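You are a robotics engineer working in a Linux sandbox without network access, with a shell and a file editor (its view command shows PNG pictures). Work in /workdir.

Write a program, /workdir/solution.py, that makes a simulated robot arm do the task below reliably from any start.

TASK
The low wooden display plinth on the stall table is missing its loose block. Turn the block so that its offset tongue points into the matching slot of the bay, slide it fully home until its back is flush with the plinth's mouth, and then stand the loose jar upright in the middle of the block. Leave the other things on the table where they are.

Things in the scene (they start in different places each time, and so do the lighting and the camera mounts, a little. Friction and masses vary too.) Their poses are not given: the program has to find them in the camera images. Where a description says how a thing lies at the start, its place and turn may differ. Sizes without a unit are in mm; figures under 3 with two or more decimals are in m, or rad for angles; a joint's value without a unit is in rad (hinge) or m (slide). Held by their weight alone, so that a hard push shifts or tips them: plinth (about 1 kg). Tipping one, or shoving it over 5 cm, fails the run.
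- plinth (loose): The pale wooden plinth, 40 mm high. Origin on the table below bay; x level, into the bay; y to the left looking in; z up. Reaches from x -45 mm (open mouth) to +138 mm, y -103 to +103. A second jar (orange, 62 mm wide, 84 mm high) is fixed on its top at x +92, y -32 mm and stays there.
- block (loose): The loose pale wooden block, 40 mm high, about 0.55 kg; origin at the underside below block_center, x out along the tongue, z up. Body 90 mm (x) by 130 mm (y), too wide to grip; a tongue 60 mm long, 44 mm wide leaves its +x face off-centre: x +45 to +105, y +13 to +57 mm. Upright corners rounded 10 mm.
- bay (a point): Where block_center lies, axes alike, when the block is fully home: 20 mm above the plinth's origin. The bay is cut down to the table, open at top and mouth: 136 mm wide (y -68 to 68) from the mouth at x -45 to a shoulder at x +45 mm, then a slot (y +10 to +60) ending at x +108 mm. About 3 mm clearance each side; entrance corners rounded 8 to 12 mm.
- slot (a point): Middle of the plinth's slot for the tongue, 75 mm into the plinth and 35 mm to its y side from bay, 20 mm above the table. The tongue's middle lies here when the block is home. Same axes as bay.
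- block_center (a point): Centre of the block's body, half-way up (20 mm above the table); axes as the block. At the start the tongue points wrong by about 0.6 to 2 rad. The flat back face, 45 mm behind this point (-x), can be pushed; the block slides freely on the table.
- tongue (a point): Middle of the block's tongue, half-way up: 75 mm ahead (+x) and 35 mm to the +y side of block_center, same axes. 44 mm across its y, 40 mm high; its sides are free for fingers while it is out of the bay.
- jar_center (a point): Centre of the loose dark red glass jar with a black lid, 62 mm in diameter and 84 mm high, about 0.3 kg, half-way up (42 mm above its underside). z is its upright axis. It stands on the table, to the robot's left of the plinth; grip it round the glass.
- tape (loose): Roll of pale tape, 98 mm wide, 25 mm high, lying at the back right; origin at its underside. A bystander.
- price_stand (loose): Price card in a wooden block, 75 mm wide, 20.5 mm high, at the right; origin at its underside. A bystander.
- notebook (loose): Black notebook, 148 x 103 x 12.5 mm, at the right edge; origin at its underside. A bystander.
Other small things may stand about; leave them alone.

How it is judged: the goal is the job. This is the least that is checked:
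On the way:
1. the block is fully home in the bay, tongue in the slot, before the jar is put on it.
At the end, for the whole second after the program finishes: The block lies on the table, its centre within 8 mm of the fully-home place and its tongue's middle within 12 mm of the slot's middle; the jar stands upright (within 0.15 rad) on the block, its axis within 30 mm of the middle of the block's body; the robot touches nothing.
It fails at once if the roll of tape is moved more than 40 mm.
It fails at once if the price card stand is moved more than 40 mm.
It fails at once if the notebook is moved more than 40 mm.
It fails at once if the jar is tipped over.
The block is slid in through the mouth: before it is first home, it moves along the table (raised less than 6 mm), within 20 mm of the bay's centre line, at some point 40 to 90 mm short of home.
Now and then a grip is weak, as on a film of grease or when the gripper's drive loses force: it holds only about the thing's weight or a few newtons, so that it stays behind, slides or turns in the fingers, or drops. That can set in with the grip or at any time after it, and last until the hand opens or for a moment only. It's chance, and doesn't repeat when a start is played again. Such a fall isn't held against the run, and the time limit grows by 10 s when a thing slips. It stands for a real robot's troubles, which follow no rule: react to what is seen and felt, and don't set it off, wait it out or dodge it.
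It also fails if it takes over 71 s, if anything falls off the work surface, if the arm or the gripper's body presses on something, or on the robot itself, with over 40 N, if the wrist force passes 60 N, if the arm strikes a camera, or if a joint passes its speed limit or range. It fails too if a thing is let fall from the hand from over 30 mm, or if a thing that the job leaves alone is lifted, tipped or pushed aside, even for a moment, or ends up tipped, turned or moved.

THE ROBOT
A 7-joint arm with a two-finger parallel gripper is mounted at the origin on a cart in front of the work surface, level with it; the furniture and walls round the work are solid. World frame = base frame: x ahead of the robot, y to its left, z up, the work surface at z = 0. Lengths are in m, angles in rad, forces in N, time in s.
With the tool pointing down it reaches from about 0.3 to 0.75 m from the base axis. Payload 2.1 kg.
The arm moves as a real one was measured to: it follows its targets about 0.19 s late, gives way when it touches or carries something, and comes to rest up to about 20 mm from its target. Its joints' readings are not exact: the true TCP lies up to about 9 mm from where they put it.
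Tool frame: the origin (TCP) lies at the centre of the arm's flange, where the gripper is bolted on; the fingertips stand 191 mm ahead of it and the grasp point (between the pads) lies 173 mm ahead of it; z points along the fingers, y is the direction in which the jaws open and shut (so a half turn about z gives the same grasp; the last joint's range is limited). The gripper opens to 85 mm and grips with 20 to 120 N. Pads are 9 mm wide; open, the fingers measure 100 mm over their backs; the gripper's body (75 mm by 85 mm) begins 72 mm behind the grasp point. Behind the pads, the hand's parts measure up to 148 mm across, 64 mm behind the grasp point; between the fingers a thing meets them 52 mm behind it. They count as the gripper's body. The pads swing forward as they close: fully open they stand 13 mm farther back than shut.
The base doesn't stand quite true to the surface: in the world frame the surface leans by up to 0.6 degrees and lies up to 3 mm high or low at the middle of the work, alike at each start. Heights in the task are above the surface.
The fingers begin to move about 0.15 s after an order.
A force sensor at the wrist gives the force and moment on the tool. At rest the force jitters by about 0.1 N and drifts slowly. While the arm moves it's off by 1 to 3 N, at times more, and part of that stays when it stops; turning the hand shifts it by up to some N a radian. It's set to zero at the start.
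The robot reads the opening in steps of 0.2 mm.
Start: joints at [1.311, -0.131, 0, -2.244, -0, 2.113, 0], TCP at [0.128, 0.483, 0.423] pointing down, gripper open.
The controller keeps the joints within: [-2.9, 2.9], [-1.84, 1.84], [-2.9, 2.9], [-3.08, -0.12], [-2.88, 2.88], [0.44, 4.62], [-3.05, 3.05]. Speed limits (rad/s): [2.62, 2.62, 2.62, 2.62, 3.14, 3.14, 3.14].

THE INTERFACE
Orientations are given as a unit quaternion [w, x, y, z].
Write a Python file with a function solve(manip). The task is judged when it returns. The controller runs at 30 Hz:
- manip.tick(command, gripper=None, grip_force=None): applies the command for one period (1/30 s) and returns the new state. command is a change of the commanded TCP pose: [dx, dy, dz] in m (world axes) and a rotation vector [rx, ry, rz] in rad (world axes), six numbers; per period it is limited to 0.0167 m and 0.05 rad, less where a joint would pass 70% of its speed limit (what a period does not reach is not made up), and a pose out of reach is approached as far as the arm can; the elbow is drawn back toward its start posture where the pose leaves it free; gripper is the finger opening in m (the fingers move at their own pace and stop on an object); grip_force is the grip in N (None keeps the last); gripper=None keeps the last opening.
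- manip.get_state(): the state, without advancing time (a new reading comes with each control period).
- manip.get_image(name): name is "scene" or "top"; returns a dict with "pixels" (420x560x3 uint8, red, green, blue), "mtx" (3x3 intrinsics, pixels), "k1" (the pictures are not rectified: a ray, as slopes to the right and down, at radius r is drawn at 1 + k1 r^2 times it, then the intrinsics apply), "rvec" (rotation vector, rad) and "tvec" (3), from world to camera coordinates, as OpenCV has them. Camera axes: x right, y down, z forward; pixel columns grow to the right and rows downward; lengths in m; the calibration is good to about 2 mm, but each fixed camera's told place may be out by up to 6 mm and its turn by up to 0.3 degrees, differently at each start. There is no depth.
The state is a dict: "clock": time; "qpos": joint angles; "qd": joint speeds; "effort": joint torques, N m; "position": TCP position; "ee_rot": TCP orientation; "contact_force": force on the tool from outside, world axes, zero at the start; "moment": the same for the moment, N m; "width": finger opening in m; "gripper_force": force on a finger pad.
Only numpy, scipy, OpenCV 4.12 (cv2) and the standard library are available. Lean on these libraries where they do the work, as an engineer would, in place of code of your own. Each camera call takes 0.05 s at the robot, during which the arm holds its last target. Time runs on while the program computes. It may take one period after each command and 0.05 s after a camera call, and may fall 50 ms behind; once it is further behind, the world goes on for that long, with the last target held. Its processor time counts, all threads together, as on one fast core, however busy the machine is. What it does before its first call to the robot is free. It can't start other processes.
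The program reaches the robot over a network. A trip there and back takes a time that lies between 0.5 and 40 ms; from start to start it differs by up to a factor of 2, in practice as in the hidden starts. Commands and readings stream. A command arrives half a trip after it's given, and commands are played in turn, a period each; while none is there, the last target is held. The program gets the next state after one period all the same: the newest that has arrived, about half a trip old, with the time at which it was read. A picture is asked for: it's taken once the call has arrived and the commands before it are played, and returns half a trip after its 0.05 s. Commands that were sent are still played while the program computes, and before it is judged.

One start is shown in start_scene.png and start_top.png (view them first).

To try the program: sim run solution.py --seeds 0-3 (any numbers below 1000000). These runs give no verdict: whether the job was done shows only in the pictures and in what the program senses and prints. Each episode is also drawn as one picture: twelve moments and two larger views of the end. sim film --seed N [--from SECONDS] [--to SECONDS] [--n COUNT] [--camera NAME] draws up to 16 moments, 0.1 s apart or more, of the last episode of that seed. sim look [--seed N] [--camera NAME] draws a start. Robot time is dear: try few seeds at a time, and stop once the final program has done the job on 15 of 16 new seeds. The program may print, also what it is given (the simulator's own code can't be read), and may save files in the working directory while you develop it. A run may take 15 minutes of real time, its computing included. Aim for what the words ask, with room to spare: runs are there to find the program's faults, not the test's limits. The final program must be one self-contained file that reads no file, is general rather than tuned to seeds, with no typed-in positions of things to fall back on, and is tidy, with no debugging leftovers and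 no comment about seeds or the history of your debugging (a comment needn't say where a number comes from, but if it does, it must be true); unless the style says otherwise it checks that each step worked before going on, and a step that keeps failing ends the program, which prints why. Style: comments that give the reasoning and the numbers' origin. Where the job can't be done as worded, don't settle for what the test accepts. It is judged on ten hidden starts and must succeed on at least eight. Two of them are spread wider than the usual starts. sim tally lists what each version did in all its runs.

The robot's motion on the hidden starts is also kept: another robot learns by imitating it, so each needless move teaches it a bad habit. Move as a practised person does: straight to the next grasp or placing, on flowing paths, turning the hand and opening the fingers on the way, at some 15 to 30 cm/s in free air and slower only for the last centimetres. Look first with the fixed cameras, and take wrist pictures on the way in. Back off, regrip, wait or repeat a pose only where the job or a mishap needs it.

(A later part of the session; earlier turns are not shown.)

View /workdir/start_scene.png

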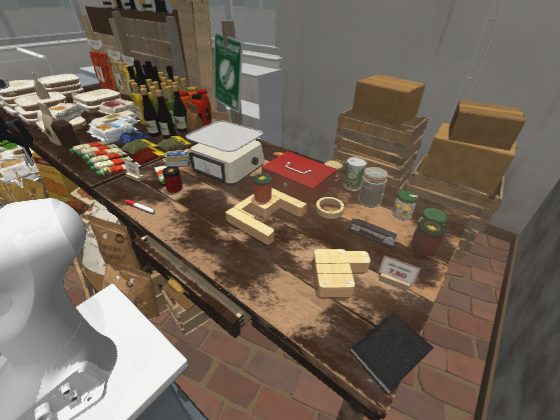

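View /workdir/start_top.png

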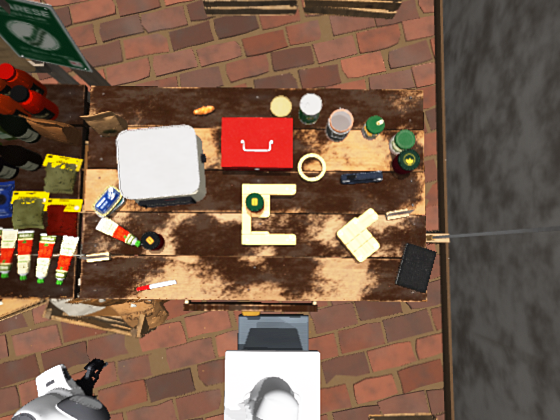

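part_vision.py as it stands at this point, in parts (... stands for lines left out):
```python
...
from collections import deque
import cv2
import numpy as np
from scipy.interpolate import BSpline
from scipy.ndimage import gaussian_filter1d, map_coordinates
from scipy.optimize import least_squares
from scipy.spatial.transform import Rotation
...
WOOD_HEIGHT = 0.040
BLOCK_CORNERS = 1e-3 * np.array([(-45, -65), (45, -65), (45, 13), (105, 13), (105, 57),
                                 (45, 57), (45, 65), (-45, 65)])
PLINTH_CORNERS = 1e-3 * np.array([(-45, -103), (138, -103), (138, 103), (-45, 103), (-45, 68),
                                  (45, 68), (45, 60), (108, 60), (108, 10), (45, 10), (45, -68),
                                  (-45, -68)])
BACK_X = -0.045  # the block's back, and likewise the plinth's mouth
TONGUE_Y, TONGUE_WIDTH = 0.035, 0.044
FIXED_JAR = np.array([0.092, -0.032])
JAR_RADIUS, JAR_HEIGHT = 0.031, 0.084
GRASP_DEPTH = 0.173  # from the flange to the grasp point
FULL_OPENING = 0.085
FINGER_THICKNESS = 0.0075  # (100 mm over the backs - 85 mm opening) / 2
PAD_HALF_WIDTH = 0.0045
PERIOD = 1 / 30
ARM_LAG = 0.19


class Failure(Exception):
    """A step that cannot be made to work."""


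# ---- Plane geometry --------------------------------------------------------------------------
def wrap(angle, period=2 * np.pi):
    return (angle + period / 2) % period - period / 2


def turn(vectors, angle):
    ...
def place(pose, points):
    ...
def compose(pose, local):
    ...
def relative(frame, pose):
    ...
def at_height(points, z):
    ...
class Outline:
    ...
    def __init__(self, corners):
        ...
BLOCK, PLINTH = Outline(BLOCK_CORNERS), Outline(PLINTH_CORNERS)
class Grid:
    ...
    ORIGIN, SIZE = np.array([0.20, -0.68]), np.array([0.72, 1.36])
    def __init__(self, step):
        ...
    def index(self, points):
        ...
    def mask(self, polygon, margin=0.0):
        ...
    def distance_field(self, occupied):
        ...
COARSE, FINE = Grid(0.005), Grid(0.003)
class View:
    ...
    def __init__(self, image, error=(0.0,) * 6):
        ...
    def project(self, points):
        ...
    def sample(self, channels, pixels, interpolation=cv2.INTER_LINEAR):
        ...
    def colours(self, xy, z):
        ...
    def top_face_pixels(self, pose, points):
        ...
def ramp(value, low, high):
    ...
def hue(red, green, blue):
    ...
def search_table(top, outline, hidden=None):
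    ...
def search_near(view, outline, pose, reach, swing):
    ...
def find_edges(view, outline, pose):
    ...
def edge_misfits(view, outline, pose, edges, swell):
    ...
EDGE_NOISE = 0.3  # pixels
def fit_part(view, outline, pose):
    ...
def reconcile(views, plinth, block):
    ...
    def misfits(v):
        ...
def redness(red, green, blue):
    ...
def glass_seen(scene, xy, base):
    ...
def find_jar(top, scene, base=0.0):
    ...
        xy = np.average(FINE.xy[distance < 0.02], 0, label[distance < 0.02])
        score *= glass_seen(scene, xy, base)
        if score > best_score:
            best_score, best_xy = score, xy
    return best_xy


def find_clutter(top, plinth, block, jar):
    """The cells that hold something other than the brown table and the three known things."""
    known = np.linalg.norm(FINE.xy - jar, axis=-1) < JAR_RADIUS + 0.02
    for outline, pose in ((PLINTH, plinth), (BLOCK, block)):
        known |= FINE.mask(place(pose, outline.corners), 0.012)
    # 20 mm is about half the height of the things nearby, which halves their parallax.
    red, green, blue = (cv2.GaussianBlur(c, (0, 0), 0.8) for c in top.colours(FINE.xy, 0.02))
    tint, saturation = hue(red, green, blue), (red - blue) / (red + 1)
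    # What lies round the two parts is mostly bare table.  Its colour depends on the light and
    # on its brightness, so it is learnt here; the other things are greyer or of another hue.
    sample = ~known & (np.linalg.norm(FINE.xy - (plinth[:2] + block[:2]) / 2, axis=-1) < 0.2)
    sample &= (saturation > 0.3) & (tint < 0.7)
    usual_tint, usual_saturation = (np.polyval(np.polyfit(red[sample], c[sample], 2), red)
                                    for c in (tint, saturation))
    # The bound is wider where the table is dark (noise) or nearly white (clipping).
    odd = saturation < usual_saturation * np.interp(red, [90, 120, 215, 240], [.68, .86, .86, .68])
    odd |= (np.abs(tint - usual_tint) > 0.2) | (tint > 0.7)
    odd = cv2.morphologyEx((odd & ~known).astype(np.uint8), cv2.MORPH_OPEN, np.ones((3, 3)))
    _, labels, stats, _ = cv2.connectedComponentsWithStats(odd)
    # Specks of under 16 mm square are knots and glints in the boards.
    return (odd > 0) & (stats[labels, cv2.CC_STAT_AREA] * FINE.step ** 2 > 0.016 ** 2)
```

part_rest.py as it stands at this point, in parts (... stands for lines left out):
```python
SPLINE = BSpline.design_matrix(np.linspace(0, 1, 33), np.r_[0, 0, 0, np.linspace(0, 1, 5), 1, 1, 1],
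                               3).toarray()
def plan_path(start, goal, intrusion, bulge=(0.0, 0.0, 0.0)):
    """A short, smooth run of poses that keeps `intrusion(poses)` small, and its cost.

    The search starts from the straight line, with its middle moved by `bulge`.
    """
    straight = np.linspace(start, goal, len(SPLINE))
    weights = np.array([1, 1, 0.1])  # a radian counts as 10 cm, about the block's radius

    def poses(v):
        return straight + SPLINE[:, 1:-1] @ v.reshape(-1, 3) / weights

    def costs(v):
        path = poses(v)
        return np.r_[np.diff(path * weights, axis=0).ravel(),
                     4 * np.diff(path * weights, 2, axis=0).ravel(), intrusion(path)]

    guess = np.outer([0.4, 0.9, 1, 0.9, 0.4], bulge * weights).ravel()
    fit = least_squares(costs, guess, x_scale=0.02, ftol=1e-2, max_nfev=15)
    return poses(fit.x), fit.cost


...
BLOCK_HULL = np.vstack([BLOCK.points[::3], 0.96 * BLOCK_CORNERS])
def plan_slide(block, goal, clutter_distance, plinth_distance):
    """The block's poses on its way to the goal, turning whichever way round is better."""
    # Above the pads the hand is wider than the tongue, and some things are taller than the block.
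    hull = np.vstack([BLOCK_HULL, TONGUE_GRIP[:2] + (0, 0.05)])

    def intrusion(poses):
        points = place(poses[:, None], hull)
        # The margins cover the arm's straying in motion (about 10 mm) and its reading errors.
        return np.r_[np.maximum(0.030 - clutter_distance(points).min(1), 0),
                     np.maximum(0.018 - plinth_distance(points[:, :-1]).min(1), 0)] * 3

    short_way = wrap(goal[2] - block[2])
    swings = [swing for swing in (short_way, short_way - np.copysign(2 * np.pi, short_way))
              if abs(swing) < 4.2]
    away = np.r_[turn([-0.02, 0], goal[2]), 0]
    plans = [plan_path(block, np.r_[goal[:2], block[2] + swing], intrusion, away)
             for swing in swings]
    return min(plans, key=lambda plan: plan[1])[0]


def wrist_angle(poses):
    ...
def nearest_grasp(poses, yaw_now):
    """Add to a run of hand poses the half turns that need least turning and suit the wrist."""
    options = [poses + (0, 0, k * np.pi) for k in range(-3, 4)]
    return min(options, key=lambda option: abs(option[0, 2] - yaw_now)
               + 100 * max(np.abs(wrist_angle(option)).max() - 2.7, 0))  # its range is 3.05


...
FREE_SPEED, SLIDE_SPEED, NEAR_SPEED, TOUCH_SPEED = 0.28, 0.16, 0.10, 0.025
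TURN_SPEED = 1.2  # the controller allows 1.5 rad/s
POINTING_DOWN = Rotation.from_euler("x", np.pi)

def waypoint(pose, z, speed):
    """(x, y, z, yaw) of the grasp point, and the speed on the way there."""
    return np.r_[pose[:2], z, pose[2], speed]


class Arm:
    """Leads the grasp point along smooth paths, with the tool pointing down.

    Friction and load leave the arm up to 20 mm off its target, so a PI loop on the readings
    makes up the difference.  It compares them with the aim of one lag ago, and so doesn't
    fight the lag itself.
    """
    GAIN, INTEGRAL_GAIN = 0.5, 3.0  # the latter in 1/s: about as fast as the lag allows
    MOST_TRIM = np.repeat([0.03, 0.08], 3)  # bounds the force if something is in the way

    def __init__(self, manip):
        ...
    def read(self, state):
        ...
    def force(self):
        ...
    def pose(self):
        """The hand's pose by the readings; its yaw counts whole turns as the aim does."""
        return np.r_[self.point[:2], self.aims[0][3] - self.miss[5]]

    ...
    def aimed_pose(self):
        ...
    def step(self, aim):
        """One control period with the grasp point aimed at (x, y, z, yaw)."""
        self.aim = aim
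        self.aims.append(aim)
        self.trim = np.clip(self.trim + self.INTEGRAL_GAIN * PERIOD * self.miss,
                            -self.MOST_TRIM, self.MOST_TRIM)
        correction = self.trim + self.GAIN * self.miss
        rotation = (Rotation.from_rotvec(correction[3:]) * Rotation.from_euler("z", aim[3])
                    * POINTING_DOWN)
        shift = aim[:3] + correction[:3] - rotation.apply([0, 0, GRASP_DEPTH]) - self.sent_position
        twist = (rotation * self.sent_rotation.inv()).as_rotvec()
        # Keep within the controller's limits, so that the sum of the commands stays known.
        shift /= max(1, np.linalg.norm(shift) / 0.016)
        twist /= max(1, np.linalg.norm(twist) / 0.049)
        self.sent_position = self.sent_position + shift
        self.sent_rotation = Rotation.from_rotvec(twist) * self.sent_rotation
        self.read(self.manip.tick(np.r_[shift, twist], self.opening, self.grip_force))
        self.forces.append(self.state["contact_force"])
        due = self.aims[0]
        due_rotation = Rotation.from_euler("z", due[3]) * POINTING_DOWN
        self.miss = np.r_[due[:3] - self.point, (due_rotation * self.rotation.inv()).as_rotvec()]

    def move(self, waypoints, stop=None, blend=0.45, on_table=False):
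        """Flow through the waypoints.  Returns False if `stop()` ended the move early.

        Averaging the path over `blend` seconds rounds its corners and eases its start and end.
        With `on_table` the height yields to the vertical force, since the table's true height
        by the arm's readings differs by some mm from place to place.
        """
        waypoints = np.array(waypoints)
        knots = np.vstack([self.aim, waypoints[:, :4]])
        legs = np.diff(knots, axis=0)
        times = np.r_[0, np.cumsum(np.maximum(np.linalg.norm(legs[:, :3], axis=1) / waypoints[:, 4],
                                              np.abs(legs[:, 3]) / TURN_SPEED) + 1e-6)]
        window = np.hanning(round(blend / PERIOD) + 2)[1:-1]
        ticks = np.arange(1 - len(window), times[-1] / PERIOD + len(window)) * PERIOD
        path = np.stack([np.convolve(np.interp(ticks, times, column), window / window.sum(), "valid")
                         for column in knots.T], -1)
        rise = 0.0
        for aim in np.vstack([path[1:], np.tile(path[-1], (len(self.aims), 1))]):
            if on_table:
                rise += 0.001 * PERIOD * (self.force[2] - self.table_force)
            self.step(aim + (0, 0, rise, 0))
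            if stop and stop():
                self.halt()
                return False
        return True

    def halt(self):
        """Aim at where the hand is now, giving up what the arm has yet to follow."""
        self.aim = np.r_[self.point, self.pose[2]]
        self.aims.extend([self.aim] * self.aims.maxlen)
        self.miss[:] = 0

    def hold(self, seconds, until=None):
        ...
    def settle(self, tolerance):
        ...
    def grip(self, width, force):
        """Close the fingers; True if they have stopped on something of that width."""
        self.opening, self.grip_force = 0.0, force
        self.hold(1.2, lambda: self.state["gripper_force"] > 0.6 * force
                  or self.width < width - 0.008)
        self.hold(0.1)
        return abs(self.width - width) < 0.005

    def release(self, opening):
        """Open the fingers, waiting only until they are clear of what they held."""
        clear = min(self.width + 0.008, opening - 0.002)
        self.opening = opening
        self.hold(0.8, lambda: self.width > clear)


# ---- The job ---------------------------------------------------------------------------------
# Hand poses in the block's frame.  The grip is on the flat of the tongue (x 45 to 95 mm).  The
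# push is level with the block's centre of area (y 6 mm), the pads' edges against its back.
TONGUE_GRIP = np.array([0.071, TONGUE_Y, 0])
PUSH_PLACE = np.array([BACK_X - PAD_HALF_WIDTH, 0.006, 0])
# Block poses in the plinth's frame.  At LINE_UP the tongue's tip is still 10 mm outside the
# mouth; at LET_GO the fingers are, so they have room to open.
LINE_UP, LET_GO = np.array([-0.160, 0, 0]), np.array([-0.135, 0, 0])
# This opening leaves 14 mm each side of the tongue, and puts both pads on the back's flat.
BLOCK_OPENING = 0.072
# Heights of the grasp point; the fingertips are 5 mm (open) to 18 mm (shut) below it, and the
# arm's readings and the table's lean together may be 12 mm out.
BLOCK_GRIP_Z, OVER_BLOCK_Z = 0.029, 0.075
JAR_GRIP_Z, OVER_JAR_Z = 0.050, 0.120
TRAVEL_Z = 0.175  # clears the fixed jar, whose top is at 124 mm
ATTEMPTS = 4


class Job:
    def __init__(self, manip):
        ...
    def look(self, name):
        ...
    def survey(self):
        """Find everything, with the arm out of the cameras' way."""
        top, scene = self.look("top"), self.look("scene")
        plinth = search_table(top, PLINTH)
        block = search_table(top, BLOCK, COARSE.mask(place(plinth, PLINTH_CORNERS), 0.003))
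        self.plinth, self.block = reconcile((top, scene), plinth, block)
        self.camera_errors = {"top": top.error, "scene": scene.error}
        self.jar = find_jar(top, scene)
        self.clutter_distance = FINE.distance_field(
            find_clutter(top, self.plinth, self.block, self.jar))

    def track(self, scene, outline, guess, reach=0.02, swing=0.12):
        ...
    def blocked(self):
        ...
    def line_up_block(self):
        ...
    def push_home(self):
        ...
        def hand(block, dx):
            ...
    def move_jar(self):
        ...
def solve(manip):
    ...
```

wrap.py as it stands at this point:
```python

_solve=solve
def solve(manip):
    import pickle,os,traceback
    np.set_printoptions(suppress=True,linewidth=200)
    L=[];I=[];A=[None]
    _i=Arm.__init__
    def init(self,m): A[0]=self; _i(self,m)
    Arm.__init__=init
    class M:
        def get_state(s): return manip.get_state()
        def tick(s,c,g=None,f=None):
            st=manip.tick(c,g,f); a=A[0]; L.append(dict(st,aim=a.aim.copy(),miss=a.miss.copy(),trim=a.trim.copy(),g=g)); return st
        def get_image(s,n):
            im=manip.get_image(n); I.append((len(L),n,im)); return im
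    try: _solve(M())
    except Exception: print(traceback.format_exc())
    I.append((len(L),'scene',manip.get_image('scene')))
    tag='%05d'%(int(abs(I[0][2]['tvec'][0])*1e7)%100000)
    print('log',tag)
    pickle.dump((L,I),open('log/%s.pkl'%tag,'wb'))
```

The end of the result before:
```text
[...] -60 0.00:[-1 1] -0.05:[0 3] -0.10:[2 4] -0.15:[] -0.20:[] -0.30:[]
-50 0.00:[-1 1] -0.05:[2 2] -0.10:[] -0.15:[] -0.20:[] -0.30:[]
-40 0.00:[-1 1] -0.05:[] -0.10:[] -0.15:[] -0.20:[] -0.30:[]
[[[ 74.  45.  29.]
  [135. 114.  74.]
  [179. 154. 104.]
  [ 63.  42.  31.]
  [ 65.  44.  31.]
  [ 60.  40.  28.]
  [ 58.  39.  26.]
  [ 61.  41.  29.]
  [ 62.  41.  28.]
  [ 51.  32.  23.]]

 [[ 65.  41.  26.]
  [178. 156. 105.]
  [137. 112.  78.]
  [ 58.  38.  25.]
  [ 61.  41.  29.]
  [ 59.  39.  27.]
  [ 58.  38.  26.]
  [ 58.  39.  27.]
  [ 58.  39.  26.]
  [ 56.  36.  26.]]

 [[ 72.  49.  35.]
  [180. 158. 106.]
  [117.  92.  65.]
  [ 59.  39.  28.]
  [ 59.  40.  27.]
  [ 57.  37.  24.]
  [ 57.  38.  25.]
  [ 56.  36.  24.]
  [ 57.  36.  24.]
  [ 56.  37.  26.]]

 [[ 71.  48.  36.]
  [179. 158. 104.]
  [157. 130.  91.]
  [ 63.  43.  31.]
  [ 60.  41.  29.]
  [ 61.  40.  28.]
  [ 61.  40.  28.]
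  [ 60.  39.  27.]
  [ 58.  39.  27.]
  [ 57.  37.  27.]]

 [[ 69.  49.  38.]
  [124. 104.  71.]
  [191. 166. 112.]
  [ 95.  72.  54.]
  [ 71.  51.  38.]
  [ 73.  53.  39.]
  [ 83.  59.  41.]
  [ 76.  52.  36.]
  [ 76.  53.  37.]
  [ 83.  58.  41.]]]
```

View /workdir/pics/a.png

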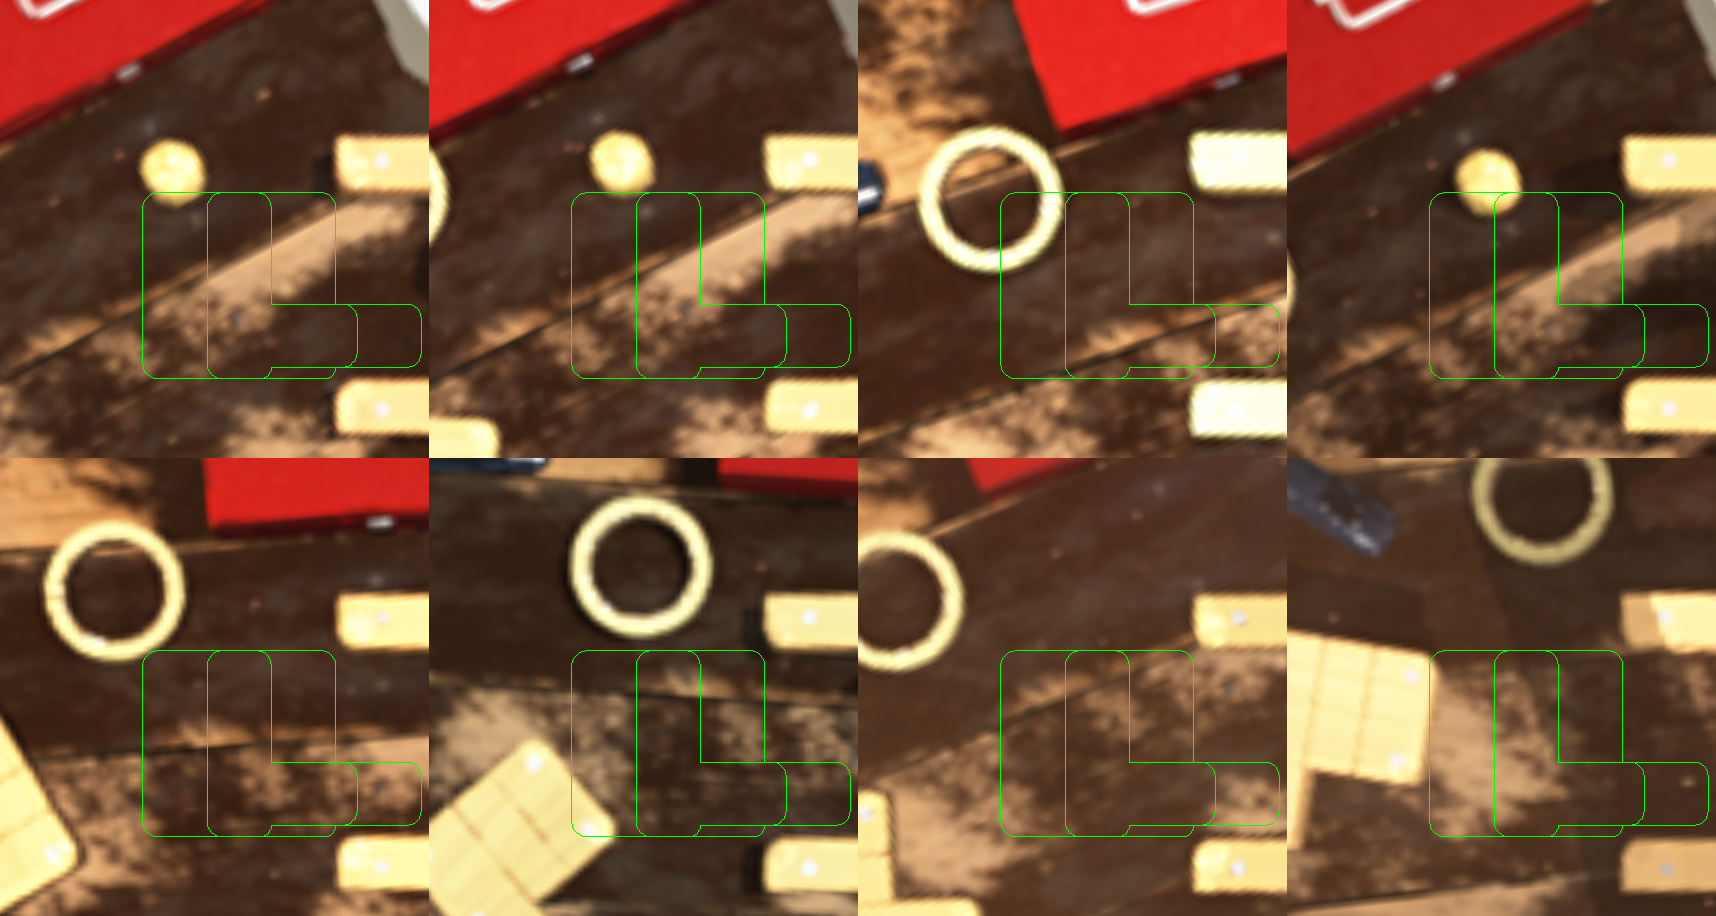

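```bash
cd /workdir; python3 - <<'E'
s=open('part_vision.py').read()
a=s.index("    # The bound is wider where")
s=s[:a]+'''    # The bounds are wider where the table is dark (noise) or nearly white (clipping).
    levels = [90, 120, 215, 240]
    odd = saturation < usual_saturation * np.interp(red, levels, [0.68, 0.86, 0.86, 0.68])
    odd |= (np.abs(tint - usual_tint) > np.interp(red, levels, [0.2, 0.1, 0.1, 0.2])) | (tint > 0.7)
    odd = cv2.morphologyEx((odd & ~known).astype(np.uint8), cv2.MORPH_OPEN, np.ones((3, 3)))
    clutter = np.zeros_like(odd)
    for contour in cv2.findContours(odd, cv2.RETR_LIST, cv2.CHAIN_APPROX_SIMPLE)[0]:
        size = np.sqrt(cv2.contourArea(contour)) * FINE.step
        if size > 0.2:  # the floor and the walls, which may ring the whole table
            cv2.drawContours(clutter, [contour], 0, 1)
        elif size > 0.013:  # smaller specks are knots and glints in the boards
            cv2.drawContours(clutter, [contour], 0, 1, cv2.FILLED)
    return clutter > 0
'''
a=s.index("    clutter = np.zeros_like(odd)")
s=s[:a]+'''    # Specks of under 16 mm square are knots and glints in the boards.  Holes of up to 90 mm
    # square, such as the tape's, are filled, so that the distance falls toward a thing's middle.
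    return flip_small(~flip_small(odd > 0, 0.016), 0.09) == 0


def flip_small(mask, side):
    """The mask without its patches that have less area than a square of that side."""
    _, labels, stats, _ = cv2.connectedComponentsWithStats(mask.astype(np.uint8), connectivity=4)
    return mask & (stats[labels, cv2.CC_STAT_AREA] > (side / FINE.step) ** 2)
'''
s=s.replace("return flip_small(~flip_small(odd > 0, 0.016), 0.09) == 0","return ~large_patches(~large_patches(odd > 0, 0.016), 0.09)").replace("def flip_small","def large_patches")
i=s.index("def large_patches"); j=s.index("def find_clutter")
s=s[:j]+s[i:]+"\n\n"+s[j:i].rstrip()+"\n"
s=s.replace('''ARM_LAG = 0.19


class Failure(Exception):
    """A step that cannot be made to work."""
''','''

class Mishap(Exception):
    """A step went wrong; a fresh look and another try may put it right."""


class Failure(Exception):
    """The job cannot go on."""
''')
open('part_vision.py','w').write(s)
E
cat > part_rest.py <<'E'


# ---- Planning --------------------------------------------------------------------------------
# Hand poses in the block's frame.  The grip is mid-way on the tongue's flat (x 45 to 95 mm).  The
# push is level with the block's centre of area (y 6 mm), the pads' edges against its back.
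TONGUE_GRIP = np.array([0.071, TONGUE_Y, 0])
PUSH_PLACE = np.array([BACK_X - PAD_HALF_WIDTH, 0.006, 0])
# Points that stand for the block as it slides: round its edge, and at its rounded corners.
BLOCK_HULL = np.vstack([BLOCK.points[::3], 0.96 * BLOCK_CORNERS])

# The block's way into the bay, in the plinth's frame.  At the first pose the tongue's tip is
# still 10 mm outside the mouth, and the block's place is checked.  At the second it is let go,
# with the fingers outside the mouth, so that they can open.  The rest is pushed.
STRAIGHT_ENTRY = np.outer([-0.160, -0.135, -0.115, -0.100, -0.090, -0.080, -0.070, -0.060, -0.050],
                          [1, 0, 0])
# If something lies beside the mouth, the block's back can be kept to the tongue's side, as far
# as the outlines and their rounded corners allow with a mm or two to spare.  (The tongue itself
# rules out the other side.)
SLANTED_ENTRY = 1e-3 * np.array([(-172, 40, -260), (-148, 28, -240), (-115, 18, -220),
                                 (-100, 12, -210), (-90, 7, -200), (-80, 5, -170),
                                 (-70, 3.5, -110), (-60, 1.5, -50), (-50, 0, 0)])
# A cubic B-spline with 7 control points, sampled at 33 places: room for a bend or two.
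SPLINE = BSpline.design_matrix(np.linspace(0, 1, 33),
                               np.r_[0, 0, 0, np.linspace(0, 1, 5), 1, 1, 1], 3).toarray()


def choose_entry(plinth, clutter_distance):
    """The straightest way in that passes the other things by 15 mm, or else the roomiest."""
    def room(entry):
        gaps = clutter_distance(place(plinth, place(entry[:, None], BLOCK_HULL))).min(1)
        gaps[0] -= 0.010  # the first pose is reached before the camera has corrected the arm
        return min(gaps.min(), 0.015)

    return max(np.linspace(STRAIGHT_ENTRY, SLANTED_ENTRY, 6), key=room)


def plan_path(start, goal, intrusion, bulge):
    """A short, smooth run of poses that keeps `intrusion(poses)` small, and its cost.

    The search starts from the straight line, with its middle moved aside by `bulge`.
    """
    straight = np.linspace(start, goal, len(SPLINE))
    weights = np.array([1, 1, 0.1])  # a radian counts as 10 cm, about the block's radius

    def poses(v):
        return straight + SPLINE[:, 1:-1] @ v.reshape(-1, 3) / weights

    def costs(v):
        path = poses(v)
        return np.r_[np.diff(path * weights, axis=0).ravel(),
                     4 * np.diff(path * weights, 2, axis=0).ravel(), 3 * intrusion(path)]

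    guess = np.outer([0.4, 0.9, 1, 0.9, 0.4], np.r_[bulge, 0]).ravel()
    fit = least_squares(costs, guess, x_scale=0.02, ftol=1e-2, max_nfev=15)
    return poses(fit.x), fit.cost


def shortfall(distance, margin):
    return np.maximum(margin - distance, 0)


def plan_slide(block, goal, clutter_distance, plinth_distance):
    """The block's poses on its way to the goal, turning whichever way round is better."""
    # Above the pads the hand is wider than the tongue, and some things are taller than the block.
    hull = np.vstack([BLOCK_HULL, TONGUE_GRIP[:2] + (0, 0.05)])

    def intrusion(poses):
        points = place(poses[:, None], hull)
        # Until it is checked, the block may be some 12 mm from its plan (the arm's reading
        # error, doubled by a half turn).  The other things are seen less sharply than the plinth.
        return np.r_[shortfall(clutter_distance(points).min(1), 0.030),
                     shortfall(plinth_distance(points[:, :-1]).min(1), 0.018)]

    short_way = wrap(goal[2] - block[2])
    long_way = short_way - np.copysign(2 * np.pi, short_way)
    plans = [plan_path(block, np.r_[goal[:2], block[2] + swing], intrusion,
                       turn([-0.02, 0], goal[2]))
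             for swing in (short_way, long_way) if abs(swing) < 4.2]
    return min(plans, key=lambda plan: plan[1])[0]


def wrist_excess(poses):
    """How far hand poses take the last joint past 2.7 rad (it stops at 3.05).

    With the tool pointing down, that joint's angle is the hand's bearing less its yaw.
    """
    bearings = np.arctan2(poses[..., 1], poses[..., 0])
    return shortfall(2.7, np.abs(bearings - poses[..., 2])).max()


def nearest_grasp(poses, yaw_now):
    """Add to a run of hand poses the half turns that need least turning and suit the wrist."""
    return min((poses + (0, 0, k * np.pi) for k in range(-4, 5)),
               key=lambda option: abs(option[0, 2] - yaw_now) + 100 * wrist_excess(option))


def across_jaws(pose, half_width):
    """The two points at that distance each side of the hand, along the jaws' travel."""
    return place(pose, [(0, half_width), (0, -half_width)])


# ---- Moving ----------------------------------------------------------------------------------
FREE_SPEED, CARRY_SPEED, SLIDE_SPEED, NEAR_SPEED, TOUCH_SPEED = 0.28, 0.22, 0.17, 0.10, 0.03
TURN_SPEED = 1.2  # the controller allows 1.5 rad/s
POINTING_DOWN = Rotation.from_euler("x", np.pi)
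# The arm is a Franka: its modified Denavit-Hartenberg a, d and alpha (in quarter turns).
LINKS = [(0, 0.333, 0), (0, 0, -1), (0, 0.316, 1), (0.0825, 0, 1), (-0.0825, 0.384, -1),
         (0, 0, 1), (0.088, 0.107, 1)]
# It behaves as springs and dampers at the joints and at the flange, with dry friction in the
# joints.  These values were fitted to recorded moves; friction and damping were then cut by 15%.
JOINT_STIFFNESS = np.array([60, 16, 75, 34, 64, 8, 9])
JOINT_DAMPING = 0.85 * np.array([9, 4.3, 8.4, 7.6, 6.2, 0.1, 1])
JOINT_FRICTION = 0.85 * np.array([1, 1.1, 1, 1.1, 1.7, 0.4, 0.7])
FLANGE_STIFFNESS, FLANGE_DAMPING = np.repeat([390, 19], 3), 0.85 * np.repeat([45, 3], 3)
# Tuned on that model: the lead per unit of acceleration (s^2), the gains (1 and 1/s), and the
# delay that is left (periods).
INERTIA_LEAD = 0.011 * np.array([1, 1, 1, 0, 0, 0.3])
GAIN, INTEGRAL_GAIN, DELAY = 0.7, 2.0, 3
MOST_TRIM = np.repeat([0.02, 0.06], 3)  # bounds the force if something is in the way


def jacobian(joints):
    position, rotation, origins, axes = np.zeros(3), np.eye(3), [], []
    for (a, d, alpha), angle in zip(LINKS, joints):
        position = position + a * rotation[:, 0]
        rotation = rotation @ Rotation.from_euler("XZ", [alpha * np.pi / 2, angle]).as_matrix()
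        position = position + d * rotation[:, 2]
        origins.append(position)
        axes.append(rotation[:, 2])
    return np.vstack([np.cross(axes, position - np.array(origins)).T, np.transpose(axes)])


def lead(joints, velocity, acceleration):
    """How far the target must run ahead of the flange to overcome damping, friction and inertia."""
    jac = jacobian(joints)
    speeds = np.linalg.pinv(jac, 1e-2) @ velocity
    torques = (JOINT_FRICTION * np.tanh(speeds / 0.01) + JOINT_DAMPING * speeds
               + jac.T @ (FLANGE_DAMPING * velocity))
    stiffness = np.diag(JOINT_STIFFNESS) + jac.T @ np.diag(FLANGE_STIFFNESS) @ jac
    return jac @ np.linalg.solve(stiffness, torques) + INERTIA_LEAD * acceleration


def waypoint(pose, z, speed):
    """(x, y, z, yaw) of the grasp point, and the speed on the way there."""
    return np.r_[pose[:2], z, pose[2], speed]


class Arm:
    """Leads the grasp point along smooth paths, with the tool pointing down.

    Left to itself the arm strays by up to 20 mm.  Most of that is foreseen by `lead`, and a PI
    loop on the readings makes up the rest.
    """

    def __init__(self, manip):
        self.manip = manip
        self.read(manip.get_state())
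        self.aim = np.r_[self.point, (self.rotation * POINTING_DOWN.inv()).as_euler("xyz")[2]]
        self.aims = deque([self.aim], maxlen=DELAY + 1)
        self.sent_position, self.sent_rotation = np.array(self.state["position"]), self.rotation
        self.trim, self.miss = np.zeros(6), np.zeros(6)
        self.loads = deque([np.zeros(6)] * 24, maxlen=24)
        self.opening, self.grip_force = FULL_OPENING, None

    def read(self, state):
        self.state = state
        self.width = state["width"]
        self.rotation = Rotation.from_quat(np.roll(state["ee_rot"], -1))
        self.point = state["position"] + self.rotation.apply([0, 0, GRASP_DEPTH])

    @property
    def pose(self):
        """The hand's pose by the readings; its yaw counts whole turns as the aim does."""
        return np.r_[self.point[:2], self.aims[0][3] - self.miss[5]]

    @property
    def aimed_pose(self):
        return self.aim[[0, 1, 3]]

    @property
    def load(self):
        """Force and moment at the wrist, over the last 0.1 s."""
        return np.mean(list(self.loads)[-3:], 0)

    @property
    def jolt(self):
        """The load's change from 0.6 s ago.  The sensor's offset wanders, so only changes tell."""
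        return self.load - np.mean(list(self.loads)[:10], 0)

    def bumped(self):
        """Well above the errors in motion, which reach 3 N vertically and 6 N sideways."""
        return self.jolt[2] > 7 or np.linalg.norm(self.jolt[:2]) > 14

    def step(self, aim, velocity=(0.0,) * 4, acceleration=(0.0,) * 4):
        """One control period with the grasp point aimed at (x, y, z, yaw)."""
        self.aim = aim
        self.aims.append(aim)
        self.trim = np.clip(self.trim + INTEGRAL_GAIN * PERIOD * self.miss, -MOST_TRIM, MOST_TRIM)
        fix = self.trim + GAIN * self.miss
        ahead = lead(self.state["qpos"], *(np.insert(v, 3, [0, 0]) for v in (velocity, acceleration)))
        rotation = Rotation.from_rotvec(fix[3:]) * Rotation.from_euler("z", aim[3]) * POINTING_DOWN
        flange = aim[:3] + fix[:3] - rotation.apply([0, 0, GRASP_DEPTH])
        shift = flange + ahead[:3] - self.sent_position
        twist = (Rotation.from_rotvec(ahead[3:]) * rotation * self.sent_rotation.inv()).as_rotvec()
        # Keep within the controller's limits, so that the sum of the commands stays known.
        shift /= max(1, np.linalg.norm(shift) / 0.016)
        twist /= max(1, np.linalg.norm(twist) / 0.049)
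        self.sent_position = self.sent_position + shift
        self.sent_rotation = Rotation.from_rotvec(twist) * self.sent_rotation
        self.read(self.manip.tick(np.r_[shift, twist], self.opening, self.grip_force))
        self.loads.append(np.r_[self.state["contact_force"], self.state["moment"]])
        due = self.aims[0]
        due_rotation = Rotation.from_euler("z", due[3]) * POINTING_DOWN
        self.miss = np.r_[due[:3] - self.point, (due_rotation * self.rotation.inv()).as_rotvec()]

    def move(self, waypoints, stop=None, drift=None, blend=0.45):
        """Flow through the waypoints.  Returns False if `stop()` ended the move early.

        Averaging the path over `blend` seconds rounds its corners and eases its start and end.
        `drift(offset)` gives a velocity by which the whole path is shifted on the way.
        """
        waypoints = np.array(waypoints)
        knots = np.vstack([self.aim, waypoints[:, :4]])
        legs = np.diff(knots, axis=0)
        durations = np.maximum(np.linalg.norm(legs[:, :3], axis=1) / waypoints[:, 4],
                               np.abs(legs[:, 3]) / TURN_SPEED)
        times = np.r_[0, np.cumsum(durations + 1e-6)]
        window = np.hanning(round(blend / PERIOD) + 2)[1:-1]
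        ticks = np.arange(1 - len(window), times[-1] / PERIOD + len(window) + DELAY) * PERIOD
        path = np.stack([np.convolve(np.interp(ticks, times, column), window, "valid")
                         for column in knots.T], -1) / window.sum()
        velocities = np.gradient(path, PERIOD, axis=0)
        accelerations = np.gradient(velocities, PERIOD, axis=0)
        offset = np.zeros(4)
        for aim, velocity, acceleration in zip(path[1:], velocities[1:], accelerations[1:]):
            if drift:
                offset[:3] += PERIOD * drift(offset[:3])
            self.step(aim + offset, velocity, acceleration)
            if stop and stop():
                self.halt()
                return False
        return True

    def halt(self):
        """Aim at where the hand is now, giving up what the arm has yet to follow."""
        self.aim = np.r_[self.point, self.pose[2]]
        self.aims.extend([self.aim] * self.aims.maxlen)
        self.miss[:] = 0

    def hold(self, seconds, until=None):
        for _ in range(round(seconds / PERIOD)):
            if until and until():
                break
            self.step(self.aim)

    def grip(self, width, force):
        """Close the fingers; True if they have stopped on something of that width."""
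        self.opening, self.grip_force = 0.0, force
        self.hold(0.8, lambda: self.state["gripper_force"] > 0.6 * force
                  or self.width < width - 0.008)
        self.hold(2 * PERIOD)
        return abs(self.width - width) < 0.006

    def release(self, opening):
        """Open the fingers, waiting only until they are clear of what they held."""
        clear = min(self.width + 0.006, opening - 0.002)
        self.opening = opening
        self.hold(0.8, lambda: self.width > clear)


# ---- The job ---------------------------------------------------------------------------------
# This opening leaves 14 mm each side of the tongue, and puts both pads on the back's flat.
BLOCK_OPENING = 0.072
# Heights of the grasp point.  The fingertips are 5 mm (open) to 18 mm (shut) below it, and the
# arm's readings and the table's lean together may be 12 mm out.
BLOCK_GRIP_Z, OVER_BLOCK_Z = 0.029, 0.075
JAR_GRIP_Z, OVER_JAR_Z = 0.052, 0.120  # on the glass, above the centre of mass
JAR_LIFT = WOOD_HEIGHT + 0.028
TRAVEL_Z = 0.165  # clears the fixed jar, whose top is at 124 mm
# Drawn back to its least reach, the arm hides none of the table from either camera.
STAND_BACK_XY, STAND_BACK_Z = np.array([0.29, 0.10]), 0.22
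HOME_TOLERANCE = 0.004
ATTEMPTS = 5


class Job:
    def __init__(self, manip):
        self.manip = manip
        self.arm = Arm(manip)
        self.camera_errors = {}
        self.plinth = self.first_plinth = None
        # What the arm reads less what the cameras see, for one and the same hand pose.
        self.hand_eye = np.zeros(3)

    def run(self):
        self.survey()
        for attempt in range(ATTEMPTS):
            try:
                if attempt:
                    self.recover()
                if not self.block_is_home():
                    if not self.block_can_be_pushed():
                        self.line_up_block()
                    self.push_block_home()
                if not self.jar_is_placed():
                    self.grip_jar()
                    self.place_jar()
                return
            except Mishap as mishap:
                print(f"{self.arm.state['clock']:.1f} s: {mishap}")
        self.let_go_and_rise()
        raise Failure(f"no success in {ATTEMPTS} attempts")

    # -- Looking --
    def look(self, name):
        return View(self.manip.get_image(name), self.camera_errors.get(name, np.zeros(6)))

    def survey(self):
        """Find everything, with the arm out of the cameras' way."""
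        top, scene = self.look("top"), self.look("scene")
        if self.plinth is None:
            plinth = search_table(top, PLINTH)
        else:  # with the block in it, its shape alone no longer tells which way it faces
            plinth = search_near(top, PLINTH, self.plinth, 0.036, 0.2)
        block = search_table(top, BLOCK, COARSE.mask(place(plinth, PLINTH_CORNERS), 0.003))
        self.plinth, self.block = reconcile((top, scene), plinth, block)
        self.camera_errors = {"top": top.error, "scene": scene.error}
        for name, outline, pose in (("plinth", PLINTH, self.plinth), ("block", BLOCK, self.block)):
            if fit_part(top, outline, pose)[1] < 0.3:
                raise Failure(f"the {name} cannot be found")
        self.locate_jar(top, scene)
        self.plinth_distance = FINE.distance_field(FINE.mask(place(self.plinth, PLINTH_CORNERS)))
        if self.first_plinth is None:
            self.first_plinth = self.plinth
            self.clutter_distance = FINE.distance_field(
                find_clutter(top, self.plinth, self.block, self.jar))
        self.entry = choose_entry(self.plinth, self.clutter_distance)

    def locate_jar(self, top, scene):
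        """It stands on the table, or after a mishap perhaps on the plinth or the block."""
        for base in (0.0, WOOD_HEIGHT):
            xy = find_jar(top, scene, base)
            if xy is not None and (base > 0) == any(
                    cv2.pointPolygonTest(place(pose, corners).astype(np.float32), xy, True) > -0.01
                    for pose, corners in ((self.plinth, PLINTH_CORNERS), (self.block, BLOCK_CORNERS))):
                self.jar, self.jar_base = xy, base
                return
        raise Failure("no upright jar is to be seen")

    def track(self, view, outline, guess, reach, swing, least_support):
        pose, support = fit_part(view, outline, search_near(view, outline, guess, reach, swing))
        if support < least_support:
            raise Mishap(f"the {'block' if outline is BLOCK else 'plinth'} is not where expected")
        return pose

    def block_is_home(self):
        x, y, yaw = relative(self.plinth, self.block)
        return abs(x) < HOME_TOLERANCE and abs(y) < 0.006 and abs(yaw) < 0.08

    def off_entry(self):
        """How far the block is aside of its way in, and turned from it."""
        x, *rest = relative(self.plinth, self.block)
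        return np.abs(rest - np.array([np.interp(x, self.entry[:, 0], self.entry[:, k])
                                       for k in (1, 2)]))

    def block_can_be_pushed(self):
        """Once the tongue is too far in to be gripped, the bay's walls have to do the guiding."""
        x = relative(self.plinth, self.block)[0]
        bounds = (0.004, 0.05) if x < -0.11 else (0.015, 0.3)
        return self.entry[0, 0] < x < 0.01 and np.all(self.off_entry() < bounds)

    def jar_is_placed(self):
        return self.jar_base > 0 and np.linalg.norm(self.jar - self.block[:2]) < 0.02

    # -- After a mishap --
    def let_go_and_rise(self):
        arm = self.arm
        arm.release(max(arm.opening, min(arm.width + 0.024, FULL_OPENING)))
        arm.move([waypoint(arm.aimed_pose, max(arm.aim[2], TRAVEL_Z), CARRY_SPEED)])

    def recover(self):
        self.let_go_and_rise()
        aside = np.r_[STAND_BACK_XY, np.clip(self.arm.aim[3], -2, 2.5)]
        self.arm.move([waypoint(aside, STAND_BACK_Z, FREE_SPEED)])
        self.survey()
        if np.linalg.norm(self.plinth[:2] - self.first_plinth[:2]) > 0.035:
            raise Failure("the plinth has been shoved too far to risk another try")

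    # -- Reaching --
    def hand_for(self, block, local):
        """The arm's pose for a hand pose in the block's frame, its yaw near the present one."""
        pose = compose(block, local) + self.hand_eye
        pose[2] = self.arm.aim[3] + wrap(pose[2] - self.arm.aim[3], np.pi)
        return pose

    def reach(self, route, pose, over_z, grip_z, glide):
        """By way of `route` to above the pose, gliding down over the last stretch, then down."""
        arm = self.arm
        start = route[-1][[0, 1, 3]] if route else arm.aimed_pose
        share = min(glide / np.linalg.norm(pose[:2] - start[:2]), 1)
        near = np.r_[pose[:2] + share * (start - pose)[:2], pose[2]]
        if not arm.move(route + [waypoint(near, TRAVEL_Z, FREE_SPEED),
                                 waypoint(pose, over_z, FREE_SPEED),
                                 waypoint(pose, grip_z + 0.04, 0.16),
                                 waypoint(pose, grip_z, NEAR_SPEED)], arm.bumped):
            self.learn_from_bump(pose)
            raise Mishap("the hand met something on its way to a grasp")

    def learn_from_bump(self, pose):
        """If one finger came down on the thing, the thing lies further to that finger's side."""
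        force, moment = np.split(self.arm.jolt, 2)
        if force[2] > 5 and np.linalg.norm(self.arm.point[:2] - pose[:2]) < 0.01:
            moment = moment - np.cross([0, 0, -GRASP_DEPTH], force)
            jaw = turn([0, 1], pose[2])
            self.hand_eye[:2] += 0.009 * jaw * np.sign(jaw @ [-moment[1], moment[0]])

    # -- The block --
    def line_up_block(self):
        """Grip the tongue, slide and turn the block to before the mouth, and let it go there."""
        arm = self.arm
        line_up, let_go = (compose(self.plinth, pose) for pose in self.entry[:2])
        poses = plan_slide(self.block, line_up, self.clutter_distance, self.plinth_distance)
        hand = nearest_grasp(np.array([compose(pose, TONGUE_GRIP) for pose in poses]), arm.aim[3])
        # Where something lies beside the tongue, the room is shared between it and the tongue.
        sides = across_jaws(hand[0], TONGUE_WIDTH / 2)
        room = min(self.clutter_distance(sides).min(), self.plinth_distance(sides).min())
        arm.opening = np.clip(TONGUE_WIDTH + room - FINGER_THICKNESS, 0.060, BLOCK_OPENING)
        hand += self.hand_eye
        self.reach([], hand[0], 0.10, BLOCK_GRIP_Z, glide=0.10)
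        unloaded = arm.load[2]
        if not arm.grip(TONGUE_WIDTH, 70):
            raise Mishap("the fingers did not close on the tongue")
        held = arm.width

        def slipped():  # a tongue that turns pries the fingers open; one that escapes lets them shut
            return abs(arm.width - held) > 0.004

        def keep_on_table(_):  # by the readings, the table's height differs from place to place
            return np.array([0, 0, 0.001 * (arm.load[2] - unloaded)])

        def slide(hand_poses, speed, blend):
            if not arm.move([waypoint(pose, arm.aim[2], speed) for pose in hand_poses],
                            lambda: slipped() or arm.bumped(), keep_on_table, blend):
                raise Mishap("the tongue slipped in the fingers" if slipped()
                             else "the block met something")

        slide(hand[1:], SLIDE_SPEED, 0.45)
        self.block = self.track(self.look("scene"), BLOCK, line_up, 0.028, 0.12, 0.4)
        for _ in range(3):
            grip = relative(self.block, arm.pose)
            goal = compose(let_go, grip)
            goal[2] = arm.aim[3] + wrap(goal[2] - arm.aim[3])
            slide([goal], 0.07, 0.3)
            self.block = self.track(self.look("scene"), BLOCK, let_go, 0.012, 0.08, 0.4)
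            if np.all(self.off_entry() < (0.0025, 0.03)):
                break
        else:
            raise Mishap("the block does not follow the hand into line")
        # The fingers centre the tongue, so whatever the readings say otherwise is their error.
        _, y, yaw = relative(self.block, arm.pose - self.hand_eye)
        self.hand_eye += np.r_[turn([0, y - TONGUE_Y], self.block[2]), wrap(yaw, np.pi)]
        arm.release(BLOCK_OPENING)

    def push_block_home(self):
        """Step over to the block's back and push it home, judging the depth by a glance.

        The plinth gives way at some 3 N, which is lost in the force sensor's errors, so the end
        of the push cannot be felt.
        """
        arm = self.arm
        arm.opening = BLOCK_OPENING
        depth = relative(self.plinth, self.block)[0]
        behind = self.hand_for(self.block, PUSH_PLACE - (0.018, 0, 0))
        over = max(arm.aim[2], OVER_BLOCK_Z)
        route = [waypoint(arm.aimed_pose, over, 0.2), waypoint(behind, over, FREE_SPEED),
                 waypoint(behind, BLOCK_GRIP_Z + 0.03, 0.16), waypoint(behind, BLOCK_GRIP_Z, 0.12),
                 waypoint(self.hand_for(self.block, PUSH_PLACE), BLOCK_GRIP_Z, NEAR_SPEED)]
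        # The last pose is 1 mm past home, so that the block does reach the shoulder.
        for pose in np.vstack([self.entry, (-0.012, 0, 0), (0.001, 0, 0)]):
            if pose[0] > depth + 0.003:
                speed = TOUCH_SPEED if pose[0] > 0 else 0.07 if pose[0] > -0.1 else NEAR_SPEED
                route.append(waypoint(self.hand_for(compose(self.plinth, pose), PUSH_PLACE),
                                      BLOCK_GRIP_Z, speed))
        correction = None if depth < -0.07 else np.zeros(3)

        def correct_depth(offset):
            nonlocal correction
            if correction is None:
                hand = relative(self.plinth, arm.pose - self.hand_eye)
                if arm.point[2] > WOOD_HEIGHT or not -0.06 < hand[0] - PUSH_PLACE[0] < -0.04:
                    return np.zeros(3)
                correction = np.r_[self.glance_at_push(), 0]
            return 4 * (correction - offset)

        if not arm.move(route, arm.bumped, correct_depth, blend=0.4):
            raise Mishap("the push met too much resistance")
        self.block = self.plinth

    def glance_at_push(self):
        """With the block part-way in: check the plinth, and find by how much to shift the push."""
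        arm = self.arm
        before, start = arm.pose, arm.state["clock"]
        scene = self.look("scene")
        arm.read(self.manip.get_state())
        # The picture is about 0.05 s older than the newest reading, and the hand is moving.
        share = max(1 - 0.05 / max(arm.state["clock"] - start, 0.05), 0)
        hand = before + share * (arm.pose - before) - self.hand_eye
        plinth = self.track(scene, PLINTH, self.plinth, 0.028, 0.08, 0.25)
        if np.linalg.norm(plinth[:2] - self.plinth[:2]) > 0.010:
            raise Mishap("the block has caught on the plinth")
        block = self.track(scene, BLOCK, compose(np.r_[hand[:2], plinth[2]], -PUSH_PLACE),
                           0.016, 0.08, 0.25)
        error = turn([relative(block, hand)[0] - PUSH_PLACE[0], 0], plinth[2])
        self.hand_eye[:2] += error
        moved, self.plinth = plinth[:2] - self.plinth[:2], plinth
        return error + moved

    # -- The jar --
    def jar_grasp(self):
        """The hand's pose round the jar: least turning, with room for the fingers and knuckles."""
        fixed_jar = place(self.plinth, FIXED_JAR)

        def cost(pose):
            fingers, knuckles = across_jaws(pose, 0.050), across_jaws(pose, 0.074)
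            gaps = np.r_[self.plinth_distance(fingers), self.clutter_distance(fingers),
                         self.clutter_distance(knuckles),
                         np.linalg.norm(knuckles - fixed_jar, axis=1) - JAR_RADIUS - 0.015]
            return (shortfall(gaps, 0.025).sum() + wrist_excess(pose)
                    + 0.004 * abs(pose[2] - self.arm.aim[3]))

        return min((np.r_[self.jar, self.arm.aim[3] + swing] for swing in np.linspace(-3, 3, 41)),
                   key=cost)

    def grip_jar(self):
        arm = self.arm
        route = []
        if arm.aim[2] < OVER_BLOCK_Z:  # leave the block's back without rubbing up it
            here, ahead = arm.aimed_pose, np.r_[turn([1, 0], self.plinth[2]), 0]
            route = [waypoint(here - 0.007 * ahead, BLOCK_GRIP_Z + 0.01, NEAR_SPEED),
                     waypoint(here - 0.007 * ahead, OVER_BLOCK_Z, FREE_SPEED),
                     waypoint(here + 0.04 * ahead, TRAVEL_Z, FREE_SPEED)]
        arm.opening = FULL_OPENING
        from_fixed_jar = np.linalg.norm(self.jar - place(self.plinth, FIXED_JAR))
        self.reach(route, self.jar_grasp() + self.hand_eye, self.jar_base + OVER_JAR_Z,
                   self.jar_base + JAR_GRIP_Z, glide=np.clip(from_fixed_jar - 0.11, 0, 0.08))
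        if route and self.jar_base == 0:  # only now does the arm leave the top camera a clear view
            top = self.look("top")
            self.plinth = self.track(top, PLINTH, self.plinth, 0.012, 0.04, 0.3)
            self.block = self.track(top, BLOCK, self.plinth, 0.012, 0.04, 0.15)
            if not self.block_is_home():
                raise Mishap("the block is not fully home")
        if not arm.grip(2 * JAR_RADIUS, 60):
            raise Mishap("the fingers did not close on the jar")

    def place_jar(self):
        """Carry the jar low, round the fixed one, and lower it until the block takes its weight."""
        arm = self.arm
        start, held = arm.aimed_pose, arm.width
        goal = nearest_grasp(self.block[None] + self.hand_eye, start[2])[0]
        fixed_jar = place(self.plinth, FIXED_JAR) + self.hand_eye[:2]
        # 97 mm is as close as the jars' axes end up, and leaves 25 mm beside a finger.
        poses, _ = plan_path(
            start, goal, lambda p: shortfall(np.linalg.norm(p[:, :2] - fixed_jar, axis=1), 0.097),
            turn([0, 0.1], self.plinth[2]))
        carry_z, set_z = JAR_GRIP_Z + JAR_LIFT, JAR_GRIP_Z + WOOD_HEIGHT

        def lost():
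            return abs(arm.width - held) > 0.004

        def over_block():
            return np.linalg.norm(arm.point[:2] - goal[:2]) < 0.008

        def landed():
            return over_block() and arm.jolt[2] > 4.5

        arm.move([waypoint(start, carry_z, 0.16)]
                 + [waypoint(pose, carry_z, CARRY_SPEED) for pose in poses[1:]]
                 + [waypoint(goal, set_z + 0.010, NEAR_SPEED),
                    waypoint(goal, set_z - 0.018, TOUCH_SPEED)],
                 lambda: lost() or landed() or arm.bumped())
        if lost():
            raise Mishap("the jar slipped from the fingers")
        if not over_block():
            self.set_jar_down()
            raise Mishap("the jar met something on the way")
        arm.release(FULL_OPENING)
        arm.move([waypoint(arm.aimed_pose, TRAVEL_Z + 0.01, 0.2)])
        if glass_seen(self.look("scene"), self.block[:2], WOOD_HEIGHT) < 0.5:
            raise Mishap("the jar is not seen standing on the block")


def solve(manip):
    try:
        Job(manip).run()
        print("Done: the block is home and the jar stands on it.")
    except Failure as failure:
        print(f"Stopped: {failure}.")
E
python3 - <<'E'
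s=open('/workdir/wrap.py').read()
s=s.replace("    class M:","""    _f=fit_part
    def track(self,view,outline,guess,reach,swing,ls):
        pose,sup=_f(view,outline,search_near(view,outline,guess,reach,swing))
        print('  %.2f'%self.arm.state['clock'],'B' if outline is BLOCK else 'P',(relative(self.plinth,pose)*1e3).round(1),'sup %.2f'%sup,'he',(self.hand_eye*1e3).round(1))
        if sup<ls: raise Mishap('lost track')
        return pose
    Job.track=track
    _s=Job.survey
    def survey(self):
        _s(self); J.append(self); print('  survey',self.plinth.round(3),relative(self.plinth,self.block).round(4),self.jar.round(3),self.jar_base,'slant',self.entry[0].round(3))
    Job.survey=survey
    class M:""").replace("L=[];","L=[];J=[];")
s=s.replace("    I.append((len(L),'scene',manip.get_image('scene')))\n","""    if J:
        j=J[0];sc=j.look('scene');print('  end glass %.2f'%glass_seen(sc,j.block[:2],.04),'t %.1f'%L[-1]['clock'])
""")
open('/workdir/wrap.py','w').write(s)
E
cat part_vision.py part_rest.py wrap.py > dev.py; sim run dev.py --seeds 0-1
```

```text
seed 0: ran (22.27 s, 0.14 s of it while the program computed)
  peaks (forces smoothed over 0.04 s; joint_speed as a share of its limit): {'wrist_N': 9.41, 'joint_speed': 0.35}
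  printed:
      survey [ 0.571 -0.011  1.197] [-0.1755 -0.0932 -1.8602] [0.464 0.43 ] 0.0 slant [-0.16  0.   -0.  ]
      7.27 B [-155.4    6.2  -13.8] sup 0.57 he [0. 0. 0.]
      8.02 B [-134.     0.5   24.2] sup 0.58 he [0. 0. 0.]
      10.96 P [ 0.1  0.2 -0.5] sup 0.61 he [ 4.  -1.5 -1.4]
      10.96 B [-50.6  -3.1  -9.8] sup 0.38 he [ 4.  -1.5 -1.4]
      15.62 P [ 0.3 -0.3  0.4] sup 0.93 he [ 2.3 -6.  -1.4]
      15.62 B [ -2.6  -0.4 -18.9] sup 0.93 he [ 2.3 -6.  -1.4]
    Done: the block is home and the jar stands on it.
      end glass 0.80 t 20.8
    log 72598
seed 1: ran (28.77 s, 0.28 s of it while the program computed)
  peaks (forces smoothed over 0.04 s; joint_speed as a share of its limit): {'wrist_N': 7.68, 'joint_speed': 0.42}
  printed:
      survey [0.493 0.053 2.027] [-0.1994 -0.0085 -2.9405] [0.585 0.35 ] 0.0 slant [-0.16  0.   -0.  ]
      7.97 B [-142.1    0.3    3. ] sup 0.79 he [0. 0. 0.]
      8.58 B [-136.9   -1.3   14.4] sup 0.80 he [0. 0. 0.]
      11.47 P [ 0.5 -0.3 -3.6] sup 0.60 he [ -0.1  -0.  -12.8]
      11.47 B [-58.5  -0.5   5.9] sup 0.35 he [ -0.1  -0.  -12.8]
      15.68 P [11.7  0.8 -6.2] sup 0.97 he [ -1.3   2.6 -12.8]
      15.68 B [ -1.2   1.  -23.3] sup 0.93 he [ -1.3   2.6 -12.8]
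    16.2 s: the fingers did not close on the jar
      survey [0.486 0.06  2.018] [-0.0007  0.0009 -0.0235] [0.583 0.347] 0.0 slant [-0.16  0.   -0.  ]
    Done: the block is home and the jar stands on it.
      end glass 1.00 t 27.3
    log 08653
seed 0 drawn, picture: /workdir/pics/film_18_0.png
seed 1 drawn, picture: /workdir/pics/film_18_1.png
2 run
```

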